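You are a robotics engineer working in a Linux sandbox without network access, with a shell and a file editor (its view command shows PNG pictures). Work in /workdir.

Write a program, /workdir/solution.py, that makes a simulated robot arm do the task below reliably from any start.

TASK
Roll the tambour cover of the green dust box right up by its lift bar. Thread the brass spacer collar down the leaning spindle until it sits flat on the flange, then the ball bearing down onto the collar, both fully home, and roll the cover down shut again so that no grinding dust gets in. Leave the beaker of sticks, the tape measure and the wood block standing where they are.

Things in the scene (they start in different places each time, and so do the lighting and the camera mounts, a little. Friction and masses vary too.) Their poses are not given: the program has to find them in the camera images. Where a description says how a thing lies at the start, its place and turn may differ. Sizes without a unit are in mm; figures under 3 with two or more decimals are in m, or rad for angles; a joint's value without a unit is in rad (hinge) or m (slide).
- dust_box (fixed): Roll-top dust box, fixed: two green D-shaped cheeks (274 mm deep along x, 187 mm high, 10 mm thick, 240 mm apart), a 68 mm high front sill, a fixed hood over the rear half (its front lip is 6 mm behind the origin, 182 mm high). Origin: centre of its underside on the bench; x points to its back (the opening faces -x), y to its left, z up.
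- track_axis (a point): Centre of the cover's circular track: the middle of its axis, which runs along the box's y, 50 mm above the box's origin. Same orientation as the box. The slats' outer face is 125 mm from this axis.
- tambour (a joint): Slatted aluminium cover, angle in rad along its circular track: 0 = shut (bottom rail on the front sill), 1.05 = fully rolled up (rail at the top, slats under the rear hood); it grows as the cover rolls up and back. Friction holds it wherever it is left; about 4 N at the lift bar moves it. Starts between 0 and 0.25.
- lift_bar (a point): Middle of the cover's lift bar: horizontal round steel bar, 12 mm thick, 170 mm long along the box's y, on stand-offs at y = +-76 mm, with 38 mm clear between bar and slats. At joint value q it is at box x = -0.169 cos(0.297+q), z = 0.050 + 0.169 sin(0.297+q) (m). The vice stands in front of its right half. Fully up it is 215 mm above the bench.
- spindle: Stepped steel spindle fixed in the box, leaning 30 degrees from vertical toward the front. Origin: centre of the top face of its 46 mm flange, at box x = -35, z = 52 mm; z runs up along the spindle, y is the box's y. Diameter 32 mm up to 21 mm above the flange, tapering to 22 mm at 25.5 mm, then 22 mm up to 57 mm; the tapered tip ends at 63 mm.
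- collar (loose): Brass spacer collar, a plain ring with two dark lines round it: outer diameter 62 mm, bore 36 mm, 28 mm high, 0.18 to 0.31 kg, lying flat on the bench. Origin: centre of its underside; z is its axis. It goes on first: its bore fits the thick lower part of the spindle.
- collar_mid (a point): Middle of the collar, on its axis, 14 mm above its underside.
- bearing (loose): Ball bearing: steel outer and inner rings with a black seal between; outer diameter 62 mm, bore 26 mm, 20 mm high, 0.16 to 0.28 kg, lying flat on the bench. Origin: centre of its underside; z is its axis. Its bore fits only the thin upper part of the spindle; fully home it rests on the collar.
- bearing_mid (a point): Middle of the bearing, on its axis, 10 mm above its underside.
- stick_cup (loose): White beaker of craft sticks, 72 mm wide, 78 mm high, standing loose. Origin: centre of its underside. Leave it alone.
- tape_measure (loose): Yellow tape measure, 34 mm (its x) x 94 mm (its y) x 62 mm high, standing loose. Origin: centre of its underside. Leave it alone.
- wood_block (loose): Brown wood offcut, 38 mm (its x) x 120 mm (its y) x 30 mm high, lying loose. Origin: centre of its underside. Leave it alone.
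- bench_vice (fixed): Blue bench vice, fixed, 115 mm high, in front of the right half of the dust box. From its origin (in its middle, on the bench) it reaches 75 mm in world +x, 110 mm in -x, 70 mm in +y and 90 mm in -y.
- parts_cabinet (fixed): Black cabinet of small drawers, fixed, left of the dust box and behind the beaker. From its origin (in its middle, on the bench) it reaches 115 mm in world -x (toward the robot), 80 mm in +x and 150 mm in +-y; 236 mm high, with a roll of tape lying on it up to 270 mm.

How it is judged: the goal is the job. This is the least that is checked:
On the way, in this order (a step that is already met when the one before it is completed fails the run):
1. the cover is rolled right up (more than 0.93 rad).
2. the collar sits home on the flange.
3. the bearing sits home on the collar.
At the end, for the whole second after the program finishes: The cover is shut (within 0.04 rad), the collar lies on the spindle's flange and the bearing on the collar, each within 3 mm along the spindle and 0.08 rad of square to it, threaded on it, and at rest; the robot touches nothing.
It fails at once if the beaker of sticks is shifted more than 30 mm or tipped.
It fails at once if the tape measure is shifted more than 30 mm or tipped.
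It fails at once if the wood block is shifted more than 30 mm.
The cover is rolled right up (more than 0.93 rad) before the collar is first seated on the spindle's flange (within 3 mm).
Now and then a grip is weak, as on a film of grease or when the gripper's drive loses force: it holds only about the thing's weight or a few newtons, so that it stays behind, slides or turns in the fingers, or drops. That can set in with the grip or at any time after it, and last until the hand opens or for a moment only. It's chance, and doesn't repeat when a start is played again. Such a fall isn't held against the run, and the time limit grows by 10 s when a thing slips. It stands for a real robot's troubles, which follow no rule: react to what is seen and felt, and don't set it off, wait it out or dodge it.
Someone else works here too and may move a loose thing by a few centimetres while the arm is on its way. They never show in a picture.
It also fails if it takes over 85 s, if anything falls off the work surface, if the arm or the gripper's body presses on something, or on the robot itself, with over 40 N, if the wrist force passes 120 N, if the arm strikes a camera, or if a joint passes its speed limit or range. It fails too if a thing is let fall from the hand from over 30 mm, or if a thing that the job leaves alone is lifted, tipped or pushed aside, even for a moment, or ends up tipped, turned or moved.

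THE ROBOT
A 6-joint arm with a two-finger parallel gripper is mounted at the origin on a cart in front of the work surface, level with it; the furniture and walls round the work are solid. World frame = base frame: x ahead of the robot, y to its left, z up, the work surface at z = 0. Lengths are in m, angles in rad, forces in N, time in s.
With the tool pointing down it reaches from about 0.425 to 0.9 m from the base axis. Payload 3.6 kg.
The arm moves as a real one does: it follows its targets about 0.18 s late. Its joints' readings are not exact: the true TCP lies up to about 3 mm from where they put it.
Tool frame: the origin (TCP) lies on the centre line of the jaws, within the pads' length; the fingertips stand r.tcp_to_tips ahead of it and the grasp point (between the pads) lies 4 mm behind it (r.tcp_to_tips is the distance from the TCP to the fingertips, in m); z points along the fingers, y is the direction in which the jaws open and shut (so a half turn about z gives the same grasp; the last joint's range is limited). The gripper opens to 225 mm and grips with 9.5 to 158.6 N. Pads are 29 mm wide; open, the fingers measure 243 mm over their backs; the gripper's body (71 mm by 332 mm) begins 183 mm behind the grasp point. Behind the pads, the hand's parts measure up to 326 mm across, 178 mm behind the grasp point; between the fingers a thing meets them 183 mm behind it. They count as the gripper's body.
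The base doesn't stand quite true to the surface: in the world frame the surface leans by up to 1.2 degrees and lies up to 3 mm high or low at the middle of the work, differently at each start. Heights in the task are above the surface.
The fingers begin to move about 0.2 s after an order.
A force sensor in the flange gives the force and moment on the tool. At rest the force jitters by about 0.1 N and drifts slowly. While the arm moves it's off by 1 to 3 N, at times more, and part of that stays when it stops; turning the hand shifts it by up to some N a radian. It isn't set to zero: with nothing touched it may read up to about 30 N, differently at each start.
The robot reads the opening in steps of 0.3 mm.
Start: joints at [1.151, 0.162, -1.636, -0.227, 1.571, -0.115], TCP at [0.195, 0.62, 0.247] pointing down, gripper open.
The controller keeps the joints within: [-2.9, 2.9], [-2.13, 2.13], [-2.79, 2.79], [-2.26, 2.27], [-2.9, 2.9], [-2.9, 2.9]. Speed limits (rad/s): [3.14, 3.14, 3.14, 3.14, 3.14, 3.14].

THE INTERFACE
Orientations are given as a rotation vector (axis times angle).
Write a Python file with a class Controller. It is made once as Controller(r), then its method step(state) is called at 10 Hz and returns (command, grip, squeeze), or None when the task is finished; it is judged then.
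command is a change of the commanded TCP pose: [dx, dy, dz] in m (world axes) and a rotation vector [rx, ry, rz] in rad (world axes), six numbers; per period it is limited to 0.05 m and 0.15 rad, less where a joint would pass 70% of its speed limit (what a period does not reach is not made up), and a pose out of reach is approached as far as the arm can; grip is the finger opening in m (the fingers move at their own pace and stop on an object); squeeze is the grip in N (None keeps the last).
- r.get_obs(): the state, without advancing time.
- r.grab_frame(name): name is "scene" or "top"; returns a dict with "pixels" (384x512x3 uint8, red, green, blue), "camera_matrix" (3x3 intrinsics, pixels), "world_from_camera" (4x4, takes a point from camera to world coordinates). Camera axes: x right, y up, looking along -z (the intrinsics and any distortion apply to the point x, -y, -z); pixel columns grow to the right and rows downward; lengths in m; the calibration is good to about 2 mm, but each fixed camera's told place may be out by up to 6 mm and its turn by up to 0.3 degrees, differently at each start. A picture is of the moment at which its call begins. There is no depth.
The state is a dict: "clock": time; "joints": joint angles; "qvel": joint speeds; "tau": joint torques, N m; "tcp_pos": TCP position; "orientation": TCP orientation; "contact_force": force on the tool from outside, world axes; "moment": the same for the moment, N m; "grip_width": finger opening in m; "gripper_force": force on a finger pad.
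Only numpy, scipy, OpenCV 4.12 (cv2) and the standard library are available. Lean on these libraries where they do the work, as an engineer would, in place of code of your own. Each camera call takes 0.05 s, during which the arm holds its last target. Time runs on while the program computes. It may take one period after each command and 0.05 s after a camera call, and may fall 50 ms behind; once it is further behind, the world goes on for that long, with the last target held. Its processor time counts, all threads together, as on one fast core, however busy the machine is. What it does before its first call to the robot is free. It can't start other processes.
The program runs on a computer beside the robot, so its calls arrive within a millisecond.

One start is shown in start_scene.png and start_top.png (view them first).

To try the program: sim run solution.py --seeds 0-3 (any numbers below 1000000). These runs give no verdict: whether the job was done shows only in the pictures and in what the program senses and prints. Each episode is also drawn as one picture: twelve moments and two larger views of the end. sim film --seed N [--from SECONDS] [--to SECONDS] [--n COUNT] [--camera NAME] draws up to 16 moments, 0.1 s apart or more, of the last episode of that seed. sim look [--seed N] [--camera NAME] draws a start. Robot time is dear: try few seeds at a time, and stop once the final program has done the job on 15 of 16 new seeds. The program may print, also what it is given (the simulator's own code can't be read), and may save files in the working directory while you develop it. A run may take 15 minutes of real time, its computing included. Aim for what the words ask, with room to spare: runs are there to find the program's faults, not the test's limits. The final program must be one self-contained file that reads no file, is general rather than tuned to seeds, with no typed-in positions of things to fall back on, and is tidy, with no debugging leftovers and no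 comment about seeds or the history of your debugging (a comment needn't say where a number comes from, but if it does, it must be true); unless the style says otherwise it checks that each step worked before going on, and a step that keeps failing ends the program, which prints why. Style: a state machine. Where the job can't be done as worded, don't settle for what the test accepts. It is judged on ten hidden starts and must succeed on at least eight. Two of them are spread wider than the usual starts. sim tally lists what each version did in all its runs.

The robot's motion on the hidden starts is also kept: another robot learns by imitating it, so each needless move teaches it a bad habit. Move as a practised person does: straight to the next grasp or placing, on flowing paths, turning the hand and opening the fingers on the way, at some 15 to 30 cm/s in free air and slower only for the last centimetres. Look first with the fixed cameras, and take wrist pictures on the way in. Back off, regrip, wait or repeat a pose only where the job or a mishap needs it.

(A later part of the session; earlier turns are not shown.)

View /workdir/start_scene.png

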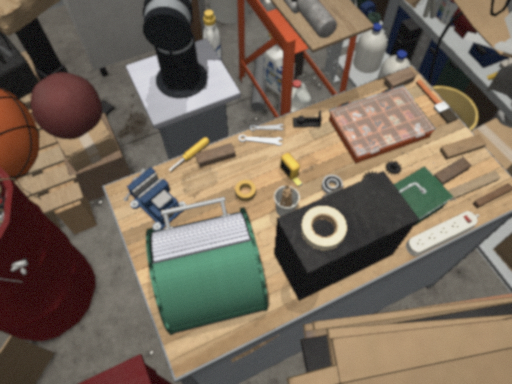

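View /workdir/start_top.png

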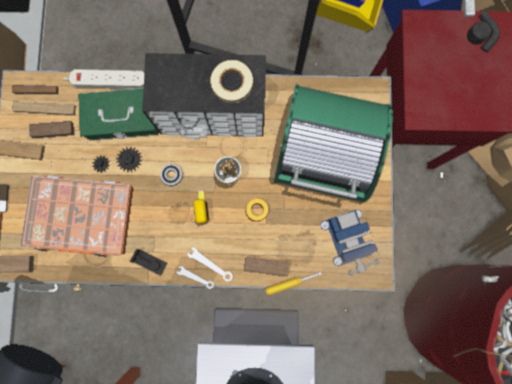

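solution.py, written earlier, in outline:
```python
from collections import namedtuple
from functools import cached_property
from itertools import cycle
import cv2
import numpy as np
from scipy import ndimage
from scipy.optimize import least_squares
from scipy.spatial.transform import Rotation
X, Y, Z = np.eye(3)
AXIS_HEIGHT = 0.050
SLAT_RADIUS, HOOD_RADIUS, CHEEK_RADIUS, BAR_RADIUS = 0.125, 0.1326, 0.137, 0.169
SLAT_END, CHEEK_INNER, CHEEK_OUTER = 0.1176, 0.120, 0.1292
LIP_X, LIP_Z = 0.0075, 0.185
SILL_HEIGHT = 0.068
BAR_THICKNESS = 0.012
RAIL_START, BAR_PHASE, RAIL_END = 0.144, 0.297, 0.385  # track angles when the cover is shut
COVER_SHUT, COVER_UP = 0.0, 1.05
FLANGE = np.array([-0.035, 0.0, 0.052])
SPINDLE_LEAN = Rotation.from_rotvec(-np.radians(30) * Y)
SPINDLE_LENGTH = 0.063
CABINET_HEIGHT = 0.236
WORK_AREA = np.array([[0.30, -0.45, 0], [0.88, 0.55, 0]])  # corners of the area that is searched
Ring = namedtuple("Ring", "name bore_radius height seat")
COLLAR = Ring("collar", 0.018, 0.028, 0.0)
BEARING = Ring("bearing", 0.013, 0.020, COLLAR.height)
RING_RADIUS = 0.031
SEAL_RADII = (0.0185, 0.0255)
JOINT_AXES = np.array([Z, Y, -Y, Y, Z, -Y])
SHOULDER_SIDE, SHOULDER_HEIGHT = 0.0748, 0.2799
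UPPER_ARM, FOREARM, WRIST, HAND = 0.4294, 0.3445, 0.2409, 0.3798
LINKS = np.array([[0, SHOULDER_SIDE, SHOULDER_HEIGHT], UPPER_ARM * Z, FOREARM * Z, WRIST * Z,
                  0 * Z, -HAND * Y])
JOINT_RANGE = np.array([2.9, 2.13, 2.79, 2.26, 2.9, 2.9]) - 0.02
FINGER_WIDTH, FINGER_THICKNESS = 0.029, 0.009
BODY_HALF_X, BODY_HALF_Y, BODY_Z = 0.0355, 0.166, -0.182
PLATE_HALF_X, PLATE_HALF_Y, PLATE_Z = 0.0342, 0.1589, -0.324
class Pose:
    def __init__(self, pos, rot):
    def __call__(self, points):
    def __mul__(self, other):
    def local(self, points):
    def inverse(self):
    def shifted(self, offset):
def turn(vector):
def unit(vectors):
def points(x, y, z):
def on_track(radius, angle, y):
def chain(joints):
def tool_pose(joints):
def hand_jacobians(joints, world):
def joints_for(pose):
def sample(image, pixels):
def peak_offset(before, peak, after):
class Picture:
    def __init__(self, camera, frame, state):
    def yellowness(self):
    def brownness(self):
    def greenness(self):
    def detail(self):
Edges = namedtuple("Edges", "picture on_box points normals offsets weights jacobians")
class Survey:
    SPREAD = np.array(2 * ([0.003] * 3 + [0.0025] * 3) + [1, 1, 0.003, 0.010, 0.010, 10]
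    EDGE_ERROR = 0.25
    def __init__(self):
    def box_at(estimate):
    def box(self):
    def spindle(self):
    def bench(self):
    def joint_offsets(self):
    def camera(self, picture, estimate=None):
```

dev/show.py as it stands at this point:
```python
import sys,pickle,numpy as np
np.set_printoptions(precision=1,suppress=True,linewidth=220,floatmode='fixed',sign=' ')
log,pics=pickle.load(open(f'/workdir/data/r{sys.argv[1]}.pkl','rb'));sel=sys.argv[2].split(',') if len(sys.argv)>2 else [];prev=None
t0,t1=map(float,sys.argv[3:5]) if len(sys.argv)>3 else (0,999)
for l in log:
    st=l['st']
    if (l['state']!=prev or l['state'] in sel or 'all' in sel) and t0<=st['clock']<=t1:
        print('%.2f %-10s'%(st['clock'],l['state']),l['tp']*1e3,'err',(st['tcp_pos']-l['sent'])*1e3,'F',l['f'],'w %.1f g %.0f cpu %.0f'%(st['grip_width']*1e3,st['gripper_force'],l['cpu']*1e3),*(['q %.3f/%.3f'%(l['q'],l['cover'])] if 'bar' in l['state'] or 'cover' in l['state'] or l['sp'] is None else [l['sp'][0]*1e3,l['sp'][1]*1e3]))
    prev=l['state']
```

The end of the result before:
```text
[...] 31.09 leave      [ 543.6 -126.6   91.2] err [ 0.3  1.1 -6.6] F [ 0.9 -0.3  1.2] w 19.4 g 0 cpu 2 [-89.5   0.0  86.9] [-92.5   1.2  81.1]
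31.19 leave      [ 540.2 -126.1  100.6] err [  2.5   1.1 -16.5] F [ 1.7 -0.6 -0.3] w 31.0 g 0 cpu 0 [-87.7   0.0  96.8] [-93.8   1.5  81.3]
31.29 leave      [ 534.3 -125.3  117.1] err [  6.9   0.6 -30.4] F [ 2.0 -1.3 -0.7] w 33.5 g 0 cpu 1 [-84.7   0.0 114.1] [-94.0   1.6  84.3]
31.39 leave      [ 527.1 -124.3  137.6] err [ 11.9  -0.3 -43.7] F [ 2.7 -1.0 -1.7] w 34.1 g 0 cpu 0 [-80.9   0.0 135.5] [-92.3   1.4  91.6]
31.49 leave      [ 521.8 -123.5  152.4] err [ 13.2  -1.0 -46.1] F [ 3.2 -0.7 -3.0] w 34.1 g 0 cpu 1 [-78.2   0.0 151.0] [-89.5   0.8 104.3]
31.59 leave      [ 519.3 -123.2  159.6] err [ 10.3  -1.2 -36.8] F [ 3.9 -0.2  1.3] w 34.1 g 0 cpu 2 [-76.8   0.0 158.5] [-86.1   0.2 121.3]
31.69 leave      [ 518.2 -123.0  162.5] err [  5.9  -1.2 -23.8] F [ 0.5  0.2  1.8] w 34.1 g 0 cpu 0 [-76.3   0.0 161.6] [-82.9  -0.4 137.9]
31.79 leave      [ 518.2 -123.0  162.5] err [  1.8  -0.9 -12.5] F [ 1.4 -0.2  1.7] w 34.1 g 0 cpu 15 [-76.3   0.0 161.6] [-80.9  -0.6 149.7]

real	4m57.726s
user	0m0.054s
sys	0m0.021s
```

```bash
cd /workdir; python3 dev/show.py 8 all 14 19 | cut -c1-175; cat > dev/crops.py <<'E'
import sys,pickle;sys.path.insert(0,'/workdir')
from solution import *
log,pics=pickle.load(open(f'/workdir/data/r{sys.argv[1]}.pkl','rb'));S=Survey();ims=[];rg=[tuple(map(float,a.split('-'))) for a in sys.argv[3:]]
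for tag,c,st,f,est,n,held in pics:
    if not any(a<=st['clock']<=b for a,b in rg): continue
    S.estimate=est;p=Picture(c,f,st);Zm=3.5
    if sys.argv[2]=='box' and c!='top': continue
    c0=S.project(p,S.spindle(.04*Z) if sys.argv[2]=='box' else st['tcp_pos'])-50
    if sys.argv[2]=='wide': c0=np.array([110,60]);Zm=1.25
    v=cv2.warpAffine(f['pixels'][...,::-1].copy(),np.array([[Zm,0,-Zm*c0[0]],[0,Zm,-Zm*c0[1]]],float),(350,350),flags=cv2.INTER_CUBIC)
    cv2.putText(v,'%.2f %s'%(st['clock'],tag),(4,16),0,.55,(0,0,255),2);ims.append(v)
ims+=[ims[0]*0]*(-len(ims)%6)
cv2.imwrite('/workdir/pics/%s.png'%sys.argv[2],np.vstack([np.hstack(ims[i:i+6]) for i in range(0,len(ims),6)]))
E
python3 dev/crops.py 8 hand 11.8-13.6 21-22.9; python3 dev/crops.py 8 box 6.6-8.4 16-19.4
```

View /workdir/pics/film_26_8.png

View /workdir/pics/hand.png

View /workdir/pics/box.png

```text
14.04 thread     [ 633.1 -138.5  108.7] err [-2.8  1.3  4.9] F [-0.5  0.6  0.2] w 62.0 g 35 cpu 0 [ 0.0 -0.0 57.0] [-0.1  0.9 62.8]
14.14 thread     [ 634.1 -138.6  107.0] err [-2.7  1.0  5.0] F [-0.7 -0.3  0.2] w 62.0 g 35 cpu 0 [ 0.0 -0.0 55.0] [  0.1   0.7  60.7]
14.24 thread     [ 635.1 -138.7  105.2] err [-2.6  0.9  5.1] F [-0.6  0.1  0.8] w 62.0 g 35 cpu 0 [ 0.0 -0.0 53.0] [  0.2   0.6  58.7]
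14.34 thread     [ 636.0 -138.9  103.5] err [-2.9  0.7  4.6] F [-2.9 -0.3 -0.8] w 62.0 g 35 cpu 0 [-0.1 -0.0 51.0] [-0.3  0.3 56.5]
14.44 thread     [ 636.9 -139.0  101.7] err [-3.0  0.7  4.4] F [-4.4 -0.0 -1.3] w 62.0 g 35 cpu 0 [-0.2 -0.0 49.0] [-0.6  0.2 54.4]
14.54 thread     [ 637.8 -139.1   99.9] err [-2.8  0.6  4.5] F [-6.0  0.6 -1.2] w 62.0 g 35 cpu 1 [-0.3 -0.0 47.0] [-0.6  0.2 52.4]
14.64 thread     [ 638.6 -139.3   98.0] err [-2.7  0.6  4.5] F [-5.8 -0.3 -1.4] w 62.0 g 35 cpu 1 [-0.5 -0.1 45.0] [-0.7  0.2 50.4]
14.74 thread     [ 639.4 -139.4   96.2] err [-2.7  0.7  4.6] F [-5.2 -0.2 -1.4] w 62.0 g 35 cpu 1 [-0.7 -0.1 43.0] [-0.7  0.2 48.4]
14.84 thread     [ 640.3 -139.5   94.4] err [-2.6  0.6  4.7] F [-5.6  0.1 -1.7] w 62.0 g 35 cpu 0 [-0.8 -0.1 41.0] [-0.8  0.2 46.4]
14.94 thread     [ 641.1 -139.7   92.6] err [-2.5  0.6  4.8] F [-5.0  0.1 -1.1] w 62.0 g 35 cpu 0 [-1.0 -0.1 39.0] [-0.8  0.2 44.5]
15.04 thread     [ 642.0 -139.8   90.8] err [-2.5  0.7  4.9] F [-5.3 -0.1 -0.7] w 62.0 g 35 cpu 0 [-1.1 -0.1 37.0] [-0.8  0.2 42.5]
15.14 thread     [ 642.9 -139.9   89.0] err [-2.4  0.7  5.0] F [-5.1  0.2 -1.3] w 62.0 g 35 cpu 0 [-1.2 -0.2 35.0] [-0.9  0.2 40.6]
15.24 thread     [ 643.7 -140.1   87.2] err [-2.3  0.7  5.1] F [-5.3  0.1 -1.2] w 62.0 g 35 cpu 0 [-1.4 -0.2 33.0] [-0.9  0.2 38.6]
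15.34 thread     [ 644.6 -140.2   85.4] err [-2.2  0.7  5.2] F [-5.3  0.7 -1.1] w 62.0 g 35 cpu 0 [-1.5 -0.2 31.0] [-0.9  0.2 36.7]
15.44 thread     [ 645.4 -140.3   83.6] err [-2.1  0.6  5.3] F [-5.0  0.2 -0.9] w 62.0 g 35 cpu 1 [-1.7 -0.2 29.0] [-0.9  0.2 34.7]
15.54 thread     [ 646.3 -140.5   81.8] err [-2.1  0.7  5.4] F [-4.3  0.4 -0.6] w 62.0 g 35 cpu 0 [-1.8 -0.2 27.0] [-0.9  0.2 32.8]
15.64 thread     [ 647.3 -140.6   80.0] err [-2.1  0.7  5.5] F [-3.7  0.3 -0.2] w 62.0 g 35 cpu 0 [-1.8 -0.2 25.0] [-0.9  0.2 30.8]
15.74 thread     [ 648.2 -140.7   78.3] err [-2.0  0.7  5.5] F [-2.8 -0.1 -0.8] w 62.0 g 35 cpu 0 [-1.9 -0.2 23.0] [-0.9  0.2 28.9]
15.84 thread     [ 649.2 -140.9   76.5] err [-2.0  0.7  5.5] F [-2.6 -0.3 -0.3] w 62.0 g 35 cpu 0 [-1.9 -0.2 21.0] [-1.0  0.2 26.9]
15.94 thread     [ 650.1 -141.0   74.7] err [-2.1  0.7  5.6] F [-5.8  0.5  3.1] w 62.0 g 35 cpu 0 [-2.0 -0.2 19.0] [-1.1  0.2 24.9]
16.04 release    [ 648.1 -140.7   78.2] err [ 0.4  0.1  0.2] F [-16.1   2.0   9.1] w 62.0 g 35 cpu 1 [-2.0 -0.2 23.0] [-1.5 -0.1 23.0]
16.14 release    [ 648.1 -140.7   78.2] err [ 0.8  0.2 -1.4] F [-16.0   2.9   8.4] w 61.8 g 35 cpu 0 [-2.0 -0.2 23.0] [-2.0  0.1 21.4]
16.24 release    [ 648.1 -140.7   78.2] err [ 0.8  0.2 -1.4] F [-17.0   2.8   6.6] w 61.8 g 35 cpu 0 [-2.0 -0.2 23.0] [-2.0  0.1 21.3]
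16.34 reach_ring [ 645.9 -140.4   82.1] err [ 3.1 -0.1 -5.3] F [10.6 -2.2 -3.9] w 70.4 g 0 cpu 71 [-1.9 -0.3 27.6] [-1.9  0.0 21.4]
16.49 reach_ring [ 637.5 -139.2   97.5] err [ 12.0  -1.5 -19.1] F [ 5.6 -0.2 -2.5] w 79.5 g 0 cpu 25 [-1.7 -0.3 45.2] [-0.6 -0.1 22.6]
16.64 reach_ring [ 621.1 -137.0  127.5] err [ 28.4  -3.8 -42.7] F [ 1.3 -0.6 -0.7] w 80.1 g 0 cpu 25 [-1.2 -0.2 79.4] [ 2.7 -0.2 28.0]
16.79 reach_ring [ 601.8 -134.1  162.8] err [ 40.5  -4.9 -65.0] F [ 1.0  0.4 -0.5] w 80.1 g 0 cpu 24 [ -0.6   0.0 119.7] [  2.9   0.6  43.0]
16.94 reach_ring [ 590.0 -124.3  184.5] err [ 39.2 -13.2 -60.4] F [ 0.3  1.0 -0.0] w 80.1 g 0 cpu 20 [ -1.4   8.1 145.0] [  4.3   0.2  72.3]
17.09 reach_ring [ 584.1 -107.7  195.1] err [ 28.6 -27.0 -38.2] F [-2.4 -1.2  3.2] w 80.1 g 0 cpu 24 [ -3.6  23.8 158.2] [   6.0    0.7  109.1]
17.24 reach_ring [581.5 -84.6 199.5] err [ 14.9 -41.0 -21.6] F [-2.3 -1.2  1.3] w 80.1 g 0 cpu 22 [ -7.0  46.3 165.0] [   1.1    7.6  136.1]
17.39 reach_ring [579.7 -58.4 202.8] err [  7.4 -52.5 -13.1] F [ 0.9  0.0 -0.5] w 82.8 g 0 cpu 23 [-10.8  72.0 170.6] [ -3.3  20.8 151.9]
17.54 reach_ring [577.6 -30.3 206.2] err [  5.5 -59.8 -10.4] F [-0.1 -1.2 -0.1] w 99.4 g 0 cpu 22 [-14.9  99.6 176.7] [ -6.7  40.9 160.7]
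17.69 reach_ring [575.5  -0.1 209.9] err [  5.3 -65.1 -10.5] F [ 0.4  0.7  0.6] w 101.9 g 0 cpu 24 [-19.3 129.2 183.3] [-10.4  65.2 166.7]
17.84 reach_ring [ 573.0   33.6  213.5] err [  5.8 -71.4 -10.8] F [ 0.7  1.1 -0.6] w 101.9 g 0 cpu 58 [-24.4 162.3 190.3] [-14.5  92.1 172.6]
17.99 reach_ring [ 571.0   61.9  204.1] err [  6.1 -70.2   4.6] F [-0.7 -0.7  1.1] w 101.9 g 0 cpu 53 [-34.9 190.1 185.5] [-17.3 121.1 181.0]
18.14 reach_ring [ 570.0   73.2  175.5] err [  5.5 -49.6  38.4] F [ 0.3  0.0  1.7] w 101.9 g 0 cpu 56 [-51.6 201.3 162.1] [-20.8 152.7 188.8]
18.29 reach_ring [ 569.8   73.4  133.8] err [  3.2 -22.5  74.1] F [ 2.0  1.9  3.0] w 101.9 g 0 cpu 27 [-72.5 201.5 126.0] [-29.9 179.3 187.1]
18.44 reach_ring [ 569.6   73.3   91.9] err [ 1.3 -7.3 93.2] F [-0.2  0.5 -0.5] w 101.9 g 0 cpu 26 [-93.4 201.5  89.7] [-45.3 194.1 169.7]
18.59 reach_ring [ 569.4   73.2   58.8] err [ 4.3 -2.6 92.5] F [-0.0  0.5  0.3] w 101.9 g 0 cpu 18 [-110.0  201.5   61.0] [-60.2 199.2 139.3]
18.74 reach_ring [ 569.4   73.2   41.2] err [ 4.3 -1.7 69.2] F [-0.6 -2.1 -3.3] w 101.9 g 0 cpu 19 [-118.8  201.5   45.8] [-80.7 200.1 103.9]
18.89 reach_ring [ 569.3   73.2   30.7] err [ 3.8 -1.7 44.9] F [-0.0 -0.6 -4.6] w 101.9 g 0 cpu 24 [-124.1  201.5   36.7] [-98.4 200.2  73.8]
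```

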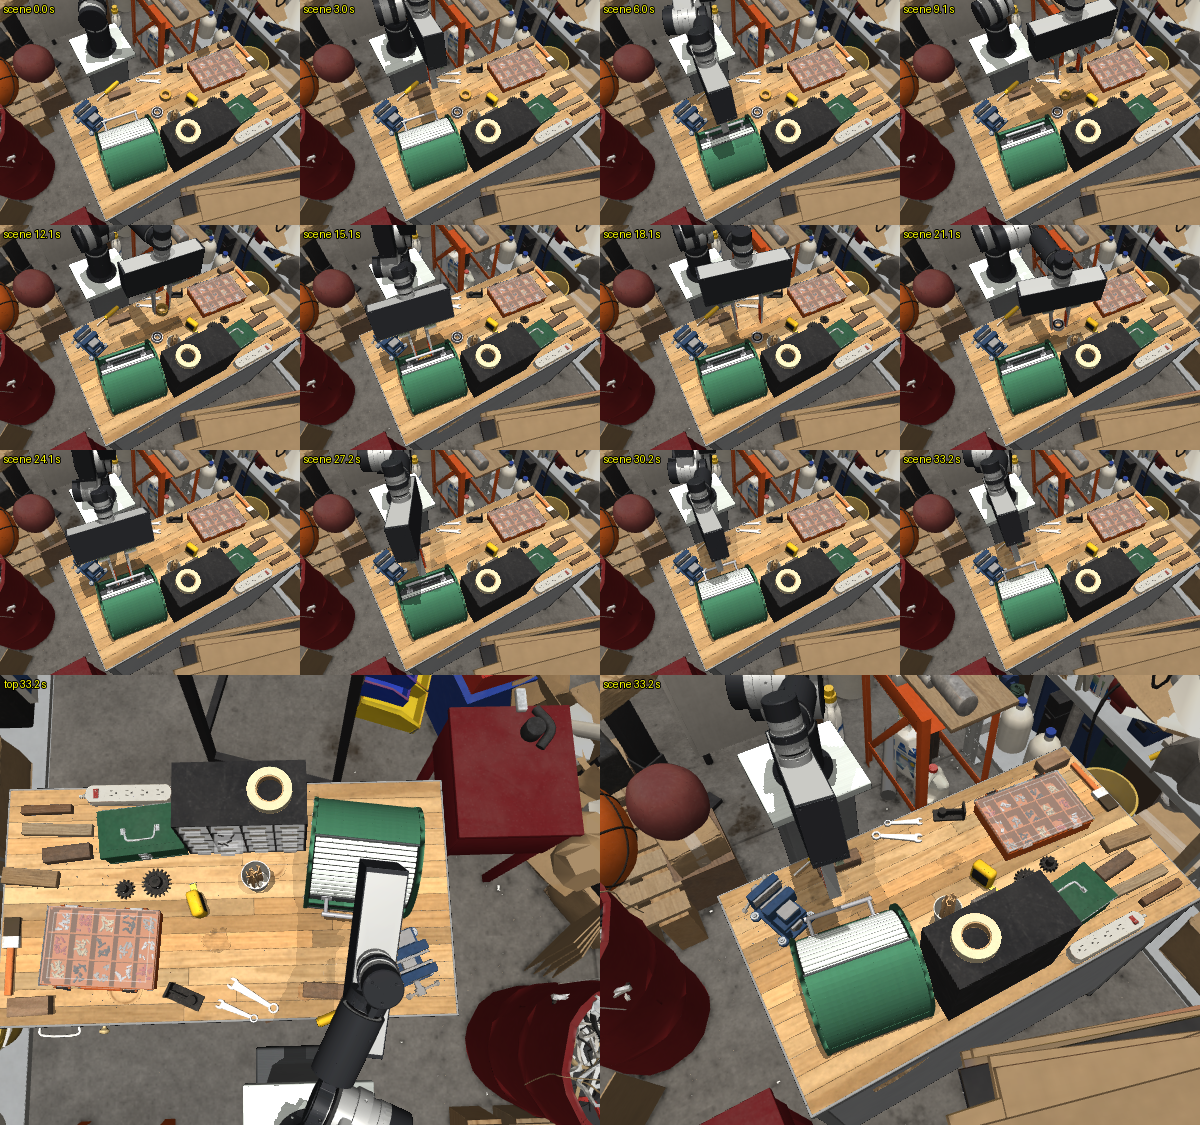

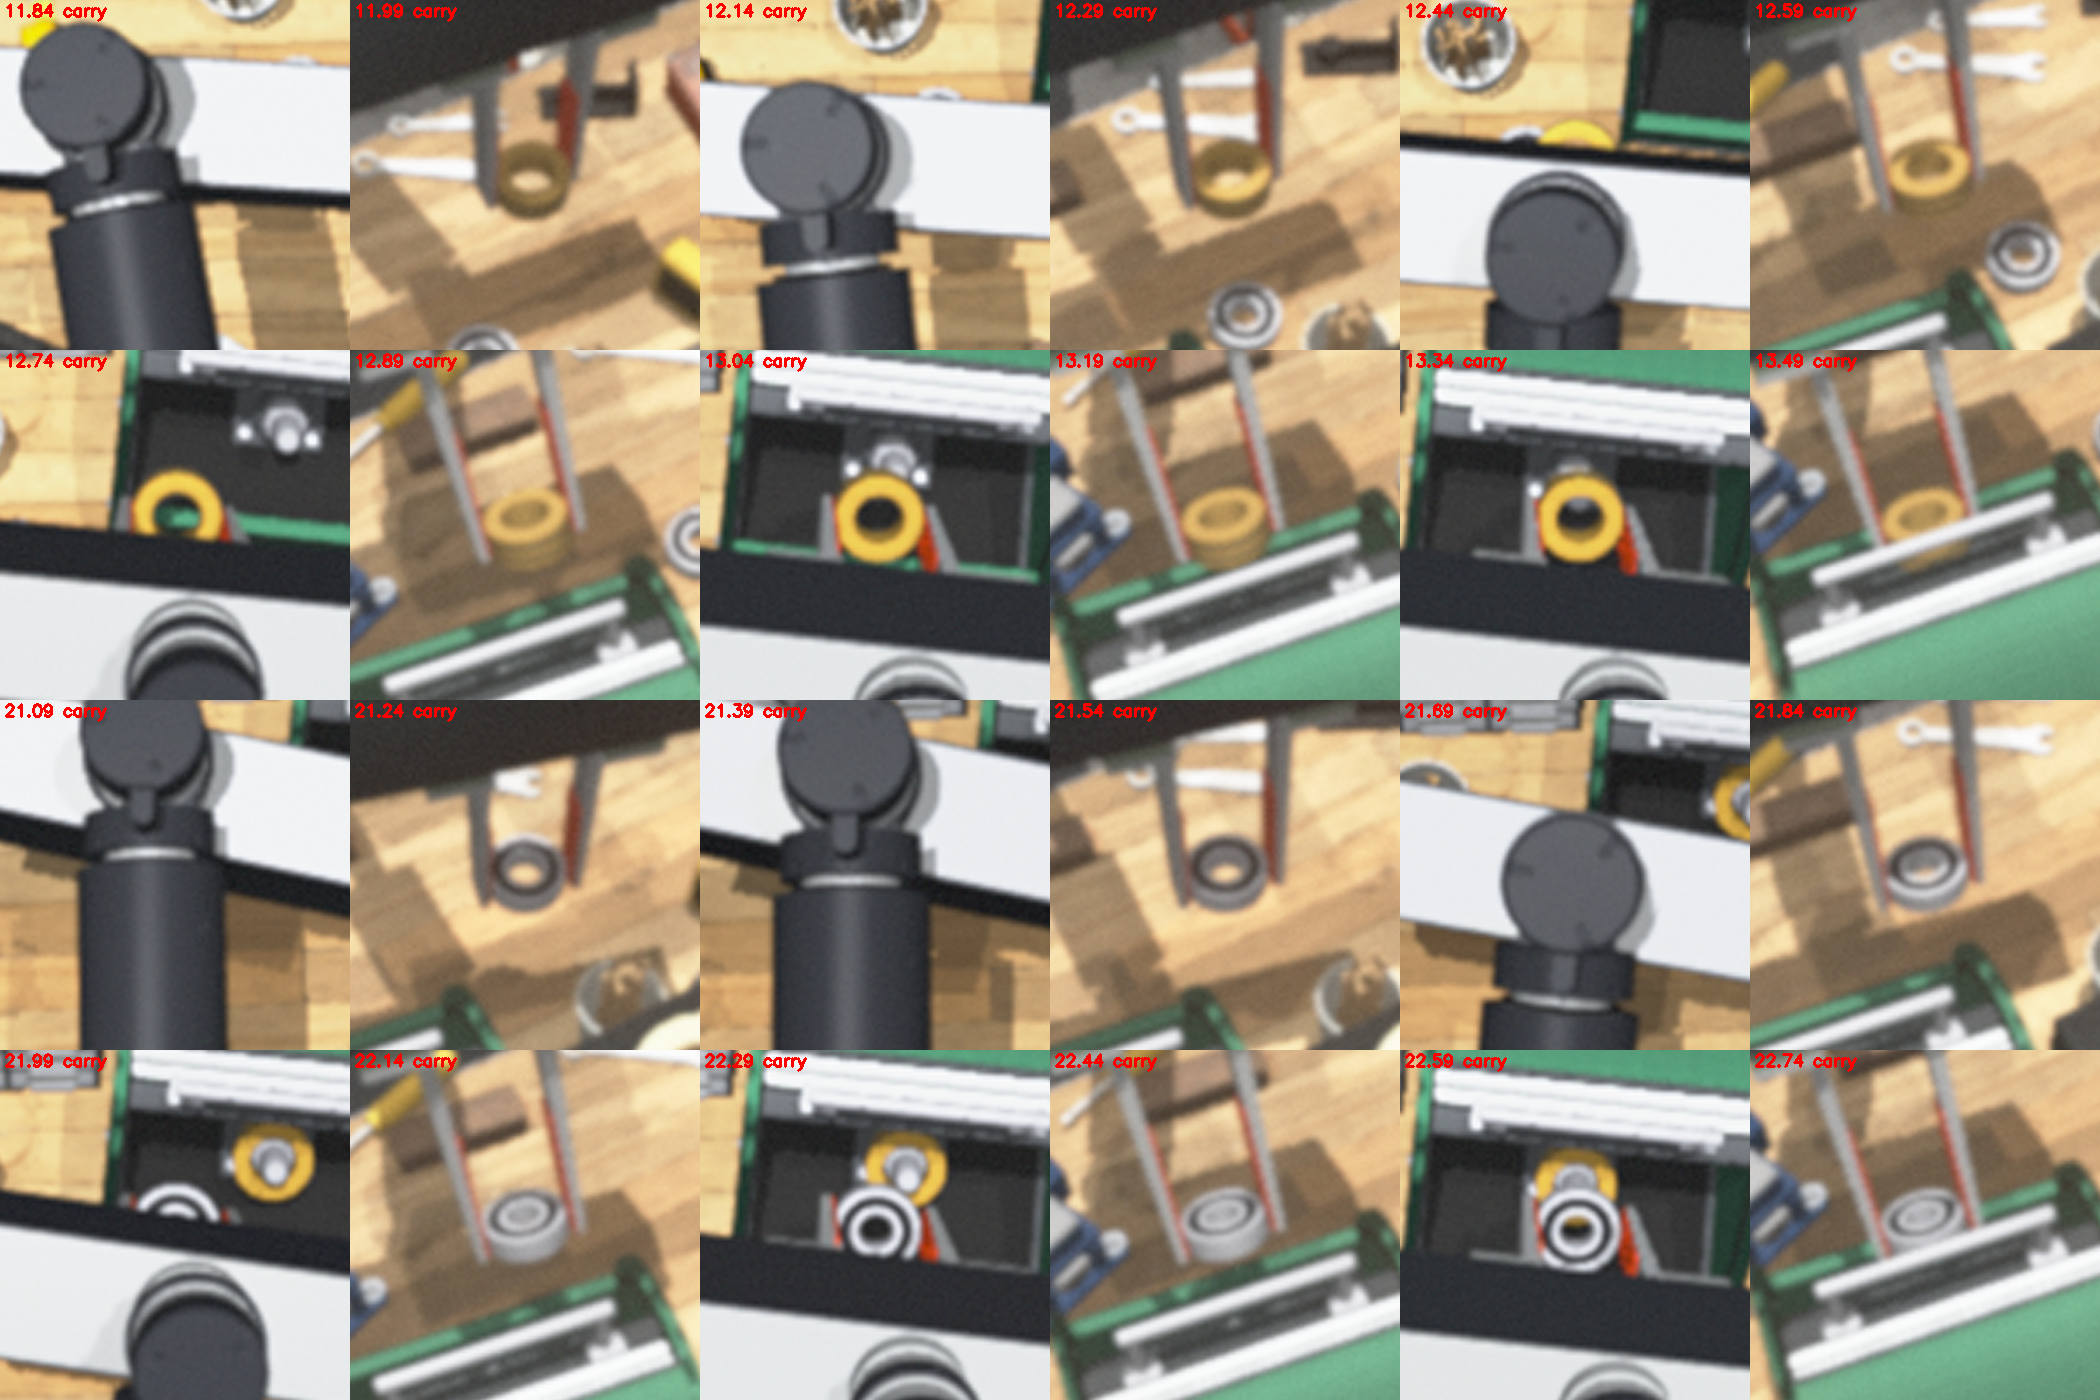

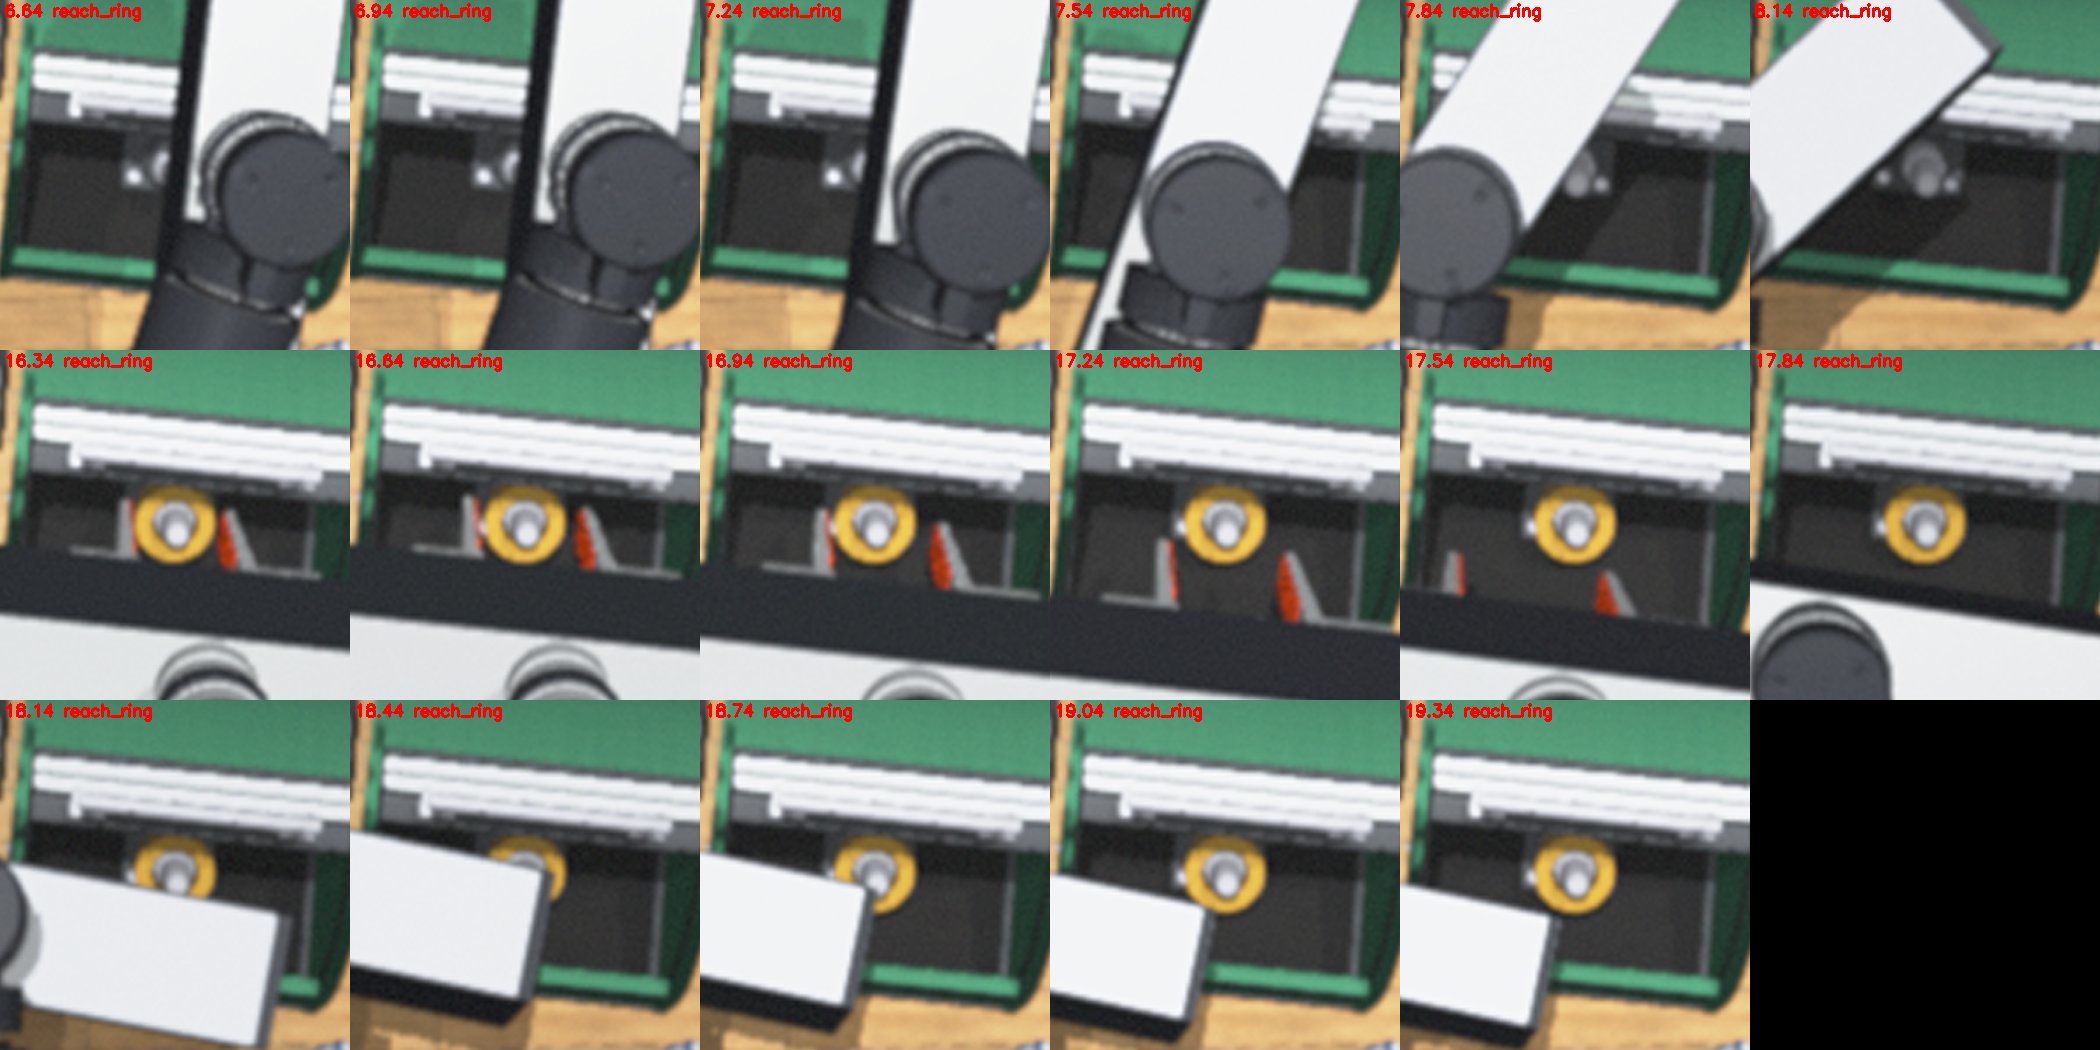

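```bash
cd /workdir; cat > dev/t6.py <<'E'
import sys,pickle;sys.path.insert(0,'/workdir')
from solution import *
np.set_printoptions(precision=1,suppress=True,linewidth=200)
log,pics=pickle.load(open(f'/workdir/data/r{sys.argv[1]}.pkl','rb'));S=Survey()
f2=lambda r:'%.2f %s'%(r[0],r[1][:2]*1e3)
for tag,c,st,f,est,n,held in pics:
    S.estimate=est;p=Picture(c,f,st);ring=COLLAR if n==2 else BEARING;o=[]
    if tag=='reach_ring':
        pl=log[0]['places'][ring.name];a,b=S.find_ring(p,ring,pl);o+=['z %.0f'%(st['tcp_pos'][2]*1e3),f2((a,b-pl))]
        if c=='top' and n==1: o+=['seat',f2(S.match_ring(p,COLLAR,S.spindle,(.012,.012),False)),'falseB',f2(S.match_ring(p,BEARING,backed(S.spindle,-.028),(.012,.012),False))]
    if tag=='carry':
        H=tool_pose(p.joints+S.joint_offsets)*Pose(held[0],turn(held[1]));o+=[f2(S.match_ring(p,ring,H,(.02,.006),False))]
    if o: print('%.2f'%st['clock'],tag,c,*o)
for t in (0,3,3.5,4,8,10,13,20,23): print(t,min(log,key=lambda l:abs(l['st']['clock']-t))['est']*1e3)
E
python3 dev/t6.py 8
```

```text
6.64 reach_ring top z 202 0.98 [-2.6 -0.4]
6.79 reach_ring scene z 202 0.92 [-5.2 -1.4]
6.94 reach_ring top z 204 0.98 [-3.4 -0.2]
7.09 reach_ring scene z 215 0.92 [-5. -1.]
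7.24 reach_ring top z 232 0.98 [-3.4 -0.2]
7.39 reach_ring scene z 240 0.92 [-5.  -1.1]
7.54 reach_ring top z 243 0.98 [-3.4 -0.2]
7.69 reach_ring scene z 244 0.92 [-5.4 -1.3]
7.84 reach_ring top z 246 0.97 [-3.8 -0.2]
7.99 reach_ring scene z 247 0.92 [-5.  -1.2]
8.14 reach_ring top z 248 0.31 [ -2.5 -16.3]
8.29 reach_ring scene z 249 0.92 [-4.8 -1.1]
8.44 reach_ring top z 250 0.33 [-53.   50.7]
8.59 reach_ring scene z 252 0.93 [-4.3 -1.6]
8.74 reach_ring top z 253 0.23 [-1.4 12.7]
8.89 reach_ring scene z 250 0.92 [-5.2 -1.5]
9.04 reach_ring top z 239 0.41 [-29.9 -32.7]
9.19 reach_ring scene z 206 0.93 [-4.8 -1.2]
9.34 reach_ring top z 165 0.31 [-24.2  47.1]
9.49 reach_ring scene z 123 0.93 [ 4.9 12.1]
9.64 reach_ring top z 85 0.32 [-48.4 -43.3]
9.79 reach_ring scene z 58 0.93 [ 5.9 12.5]
9.94 reach_ring top z 42 0.33 [-53.6 -49.2]
10.09 reach_ring scene z 30 0.91 [ 6.2 12. ]
10.94 carry top 0.06 [-0.7  6. ]
11.09 carry scene 0.71 [11.5  1.3]
11.24 carry top 0.04 [9.1 6. ]
11.39 carry scene 0.70 [10.8  1.2]
11.54 carry top 0.08 [13.3  6. ]
11.69 carry scene 0.72 [11.6  1.2]
11.84 carry top 0.03 [19.5  4.4]
11.99 carry scene 0.73 [10.2  1.6]
12.14 carry top 0.09 [2. 6.]
12.29 carry scene 0.79 [10.9  1.1]
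12.44 carry top 0.22 [7.7 0.7]
12.59 carry scene 0.84 [10.2  1.5]
12.74 carry top 0.61 [10.5  0.5]
12.89 carry scene 0.85 [8.3 1. ]
13.04 carry top 0.95 [ 6.2 -0.3]
13.19 carry scene 0.84 [4.2 0.7]
13.34 carry top 0.95 [ 6.9 -1.1]
13.49 carry scene 0.80 [0.3 0.4]
16.34 reach_ring top z 74 0.80 [-3.6 -0.5] seat 0.86 [-4.7 -1.2] falseB 0.31 [-10.9   5.5]
16.49 reach_ring scene z 76 0.93 [-3.6  0.3]
16.64 reach_ring top z 82 0.80 [-3.6 -0.4] seat 0.86 [-4.8 -1.5] falseB 0.31 [-10.8   7.5]
16.79 reach_ring scene z 95 0.93 [-3.6  0.3]
16.94 reach_ring top z 121 0.79 [-3.6 -0.9] seat 0.86 [-5.  -1.4] falseB 0.32 [-10.7   7.4]
17.09 reach_ring scene z 154 0.92 [-3.6  0.4]
17.24 reach_ring top z 175 0.69 [-3.5 -0.3] seat 0.86 [-4.9 -1.5] falseB 0.33 [4.4 3.9]
17.39 reach_ring scene z 187 0.93 [-3.7  0.3]
17.54 reach_ring top z 193 0.35 [32.8  5.2] seat 0.86 [-5.  -1.5] falseB 0.33 [4.4 3.9]
17.69 reach_ring scene z 197 0.90 [-3.6 -0. ]
17.84 reach_ring top z 200 0.26 [-17.6 -40.8] seat 0.86 [-4.9 -1.4] falseB 0.32 [4.5 3.9]
17.99 reach_ring scene z 206 0.92 [-3.5  0.3]
18.14 reach_ring top z 211 0.33 [-0.9 -1.7] seat 0.68 [-1.  -1.6] falseB 0.25 [-11.3   6.2]
18.29 reach_ring scene z 206 0.90 [-3.1  0.2]
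18.44 reach_ring top z 183 0.27 [ 3.3 56.8] seat 0.52 [-1. -3.] falseB 0.35 [-9.   4.7]
18.59 reach_ring scene z 149 0.92 [-3.1  0.2]
18.74 reach_ring top z 108 0.28 [-2.6 53.7] seat 0.69 [-2.9 -2.4] falseB 0.24 [3.4 5.4]
18.89 reach_ring scene z 73 0.92 [-3.1 -0. ]
19.04 reach_ring top z 51 0.27 [23.8 -4.3] seat 0.87 [-4.3 -1.7] falseB 0.31 [-10.8  -5.3]
19.19 reach_ring scene z 37 0.91 [-2.9 -0.1]
19.34 reach_ring top z 24 0.28 [16. -5.] seat 0.86 [-5.  -1.4] falseB 0.33 [4.5 3.9]
20.19 carry top 0.32 [14.1 -2.2]
20.34 carry scene 0.81 [-1.7 -0.5]
20.49 carry top 0.33 [16.8 -1.5]
20.64 carry scene 0.84 [-1.8 -0.5]
20.79 carry top 0.29 [19.5 -0.1]
20.94 carry scene 0.84 [-1.8 -0.4]
21.09 carry top 0.28 [-15.5   4.5]
21.24 carry scene 0.84 [-1.8 -0.3]
21.39 carry top 0.36 [ 7.7 -5.3]
21.54 carry scene 0.90 [-3.9  0.8]
21.69 carry top 0.29 [-18.2  -0.4]
21.84 carry scene 0.81 [-4.2  0.9]
21.99 carry top 0.38 [-4.4  0.4]
22.14 carry scene 0.85 [-4.9  1.2]
22.29 carry top 0.80 [-4.7  0.6]
22.44 carry scene 0.76 [-3.8  0.7]
22.59 carry top 0.91 [-4.   0.2]
22.74 carry scene 0.75 [-3.2  0.4]
0 [   1.7    0.1   -0.6    0.2   -2.3    0.3   -1.7   -0.1    0.9    0.1    2.3    0.1  704.9 -147.6   -0.3   -1.9    2.3 -132.4    0.     0.     0.     0.     0.     0. ]
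3 [  -0.6    1.    -2.    -0.5   -2.1    0.2   -3.5   -0.3   -0.7    0.2    2.8    0.5  702.4 -147.7   -1.8   -2.2    2.6 -132.1   -0.3   -1.9    2.2   -1.1    2.1   10.1]
3.5 [  -1.3    1.4   -2.1   -1.1   -2.4   -0.2   -2.7   -0.8   -0.3    0.4    3.5    1.   702.  -148.1   -1.9   -1.7    3.  -132.2   -0.2   -3.     1.1   -2.1    1.5   10.9]
4 [  -1.1    0.1   -1.9    0.2   -2.3   -0.7   -2.5   -0.3   -0.3    0.5    3.5    2.   702.  -147.8   -1.9   -0.5    3.  -132.1   -1.    -3.2    2.2   -0.9    2.    10.7]
8 [   0.7    2.    -2.4   -1.5   -0.3    0.2   -3.    -0.4    0.6    0.1    3.2    1.   701.1 -147.9   -2.6   -1.8    4.6 -132.1   -1.1   -3.6    2.1   -1.7    4.9    8. ]
10 [   0.3    2.6   -2.9   -1.8   -0.6    0.4   -2.9   -1.1    0.9    0.7    1.8    0.8  701.7 -147.9   -4.4   -2.2    4.7 -131.8   -0.5   -1.9    0.6   -3.8   -0.4    7.5]
13 [  -0.2    2.5   -2.7   -1.8   -1.1    0.5   -2.2   -1.7    0.8    1.5    2.1    1.2  702.  -147.8   -4.2   -1.7    4.6 -131.3   -0.8   -2.1    1.6   -1.1    0.8    7.6]
20 [  -0.3    2.2   -2.6   -1.6   -1.2    0.8   -2.5   -1.8    1.1    1.7    1.6    1.2  702.2 -147.7   -4.3   -1.7    4.4 -131.2   -0.9   -2.2    1.9   -0.5    0.2    7.4]
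23 [  -0.3    2.2   -2.6   -1.6   -1.2    0.8   -2.5   -1.8    1.1    1.7    1.6    1.2  702.2 -147.7   -4.3   -1.7    4.4 -131.2   -0.9   -2.2    1.9   -0.5    0.2    7.4]
```

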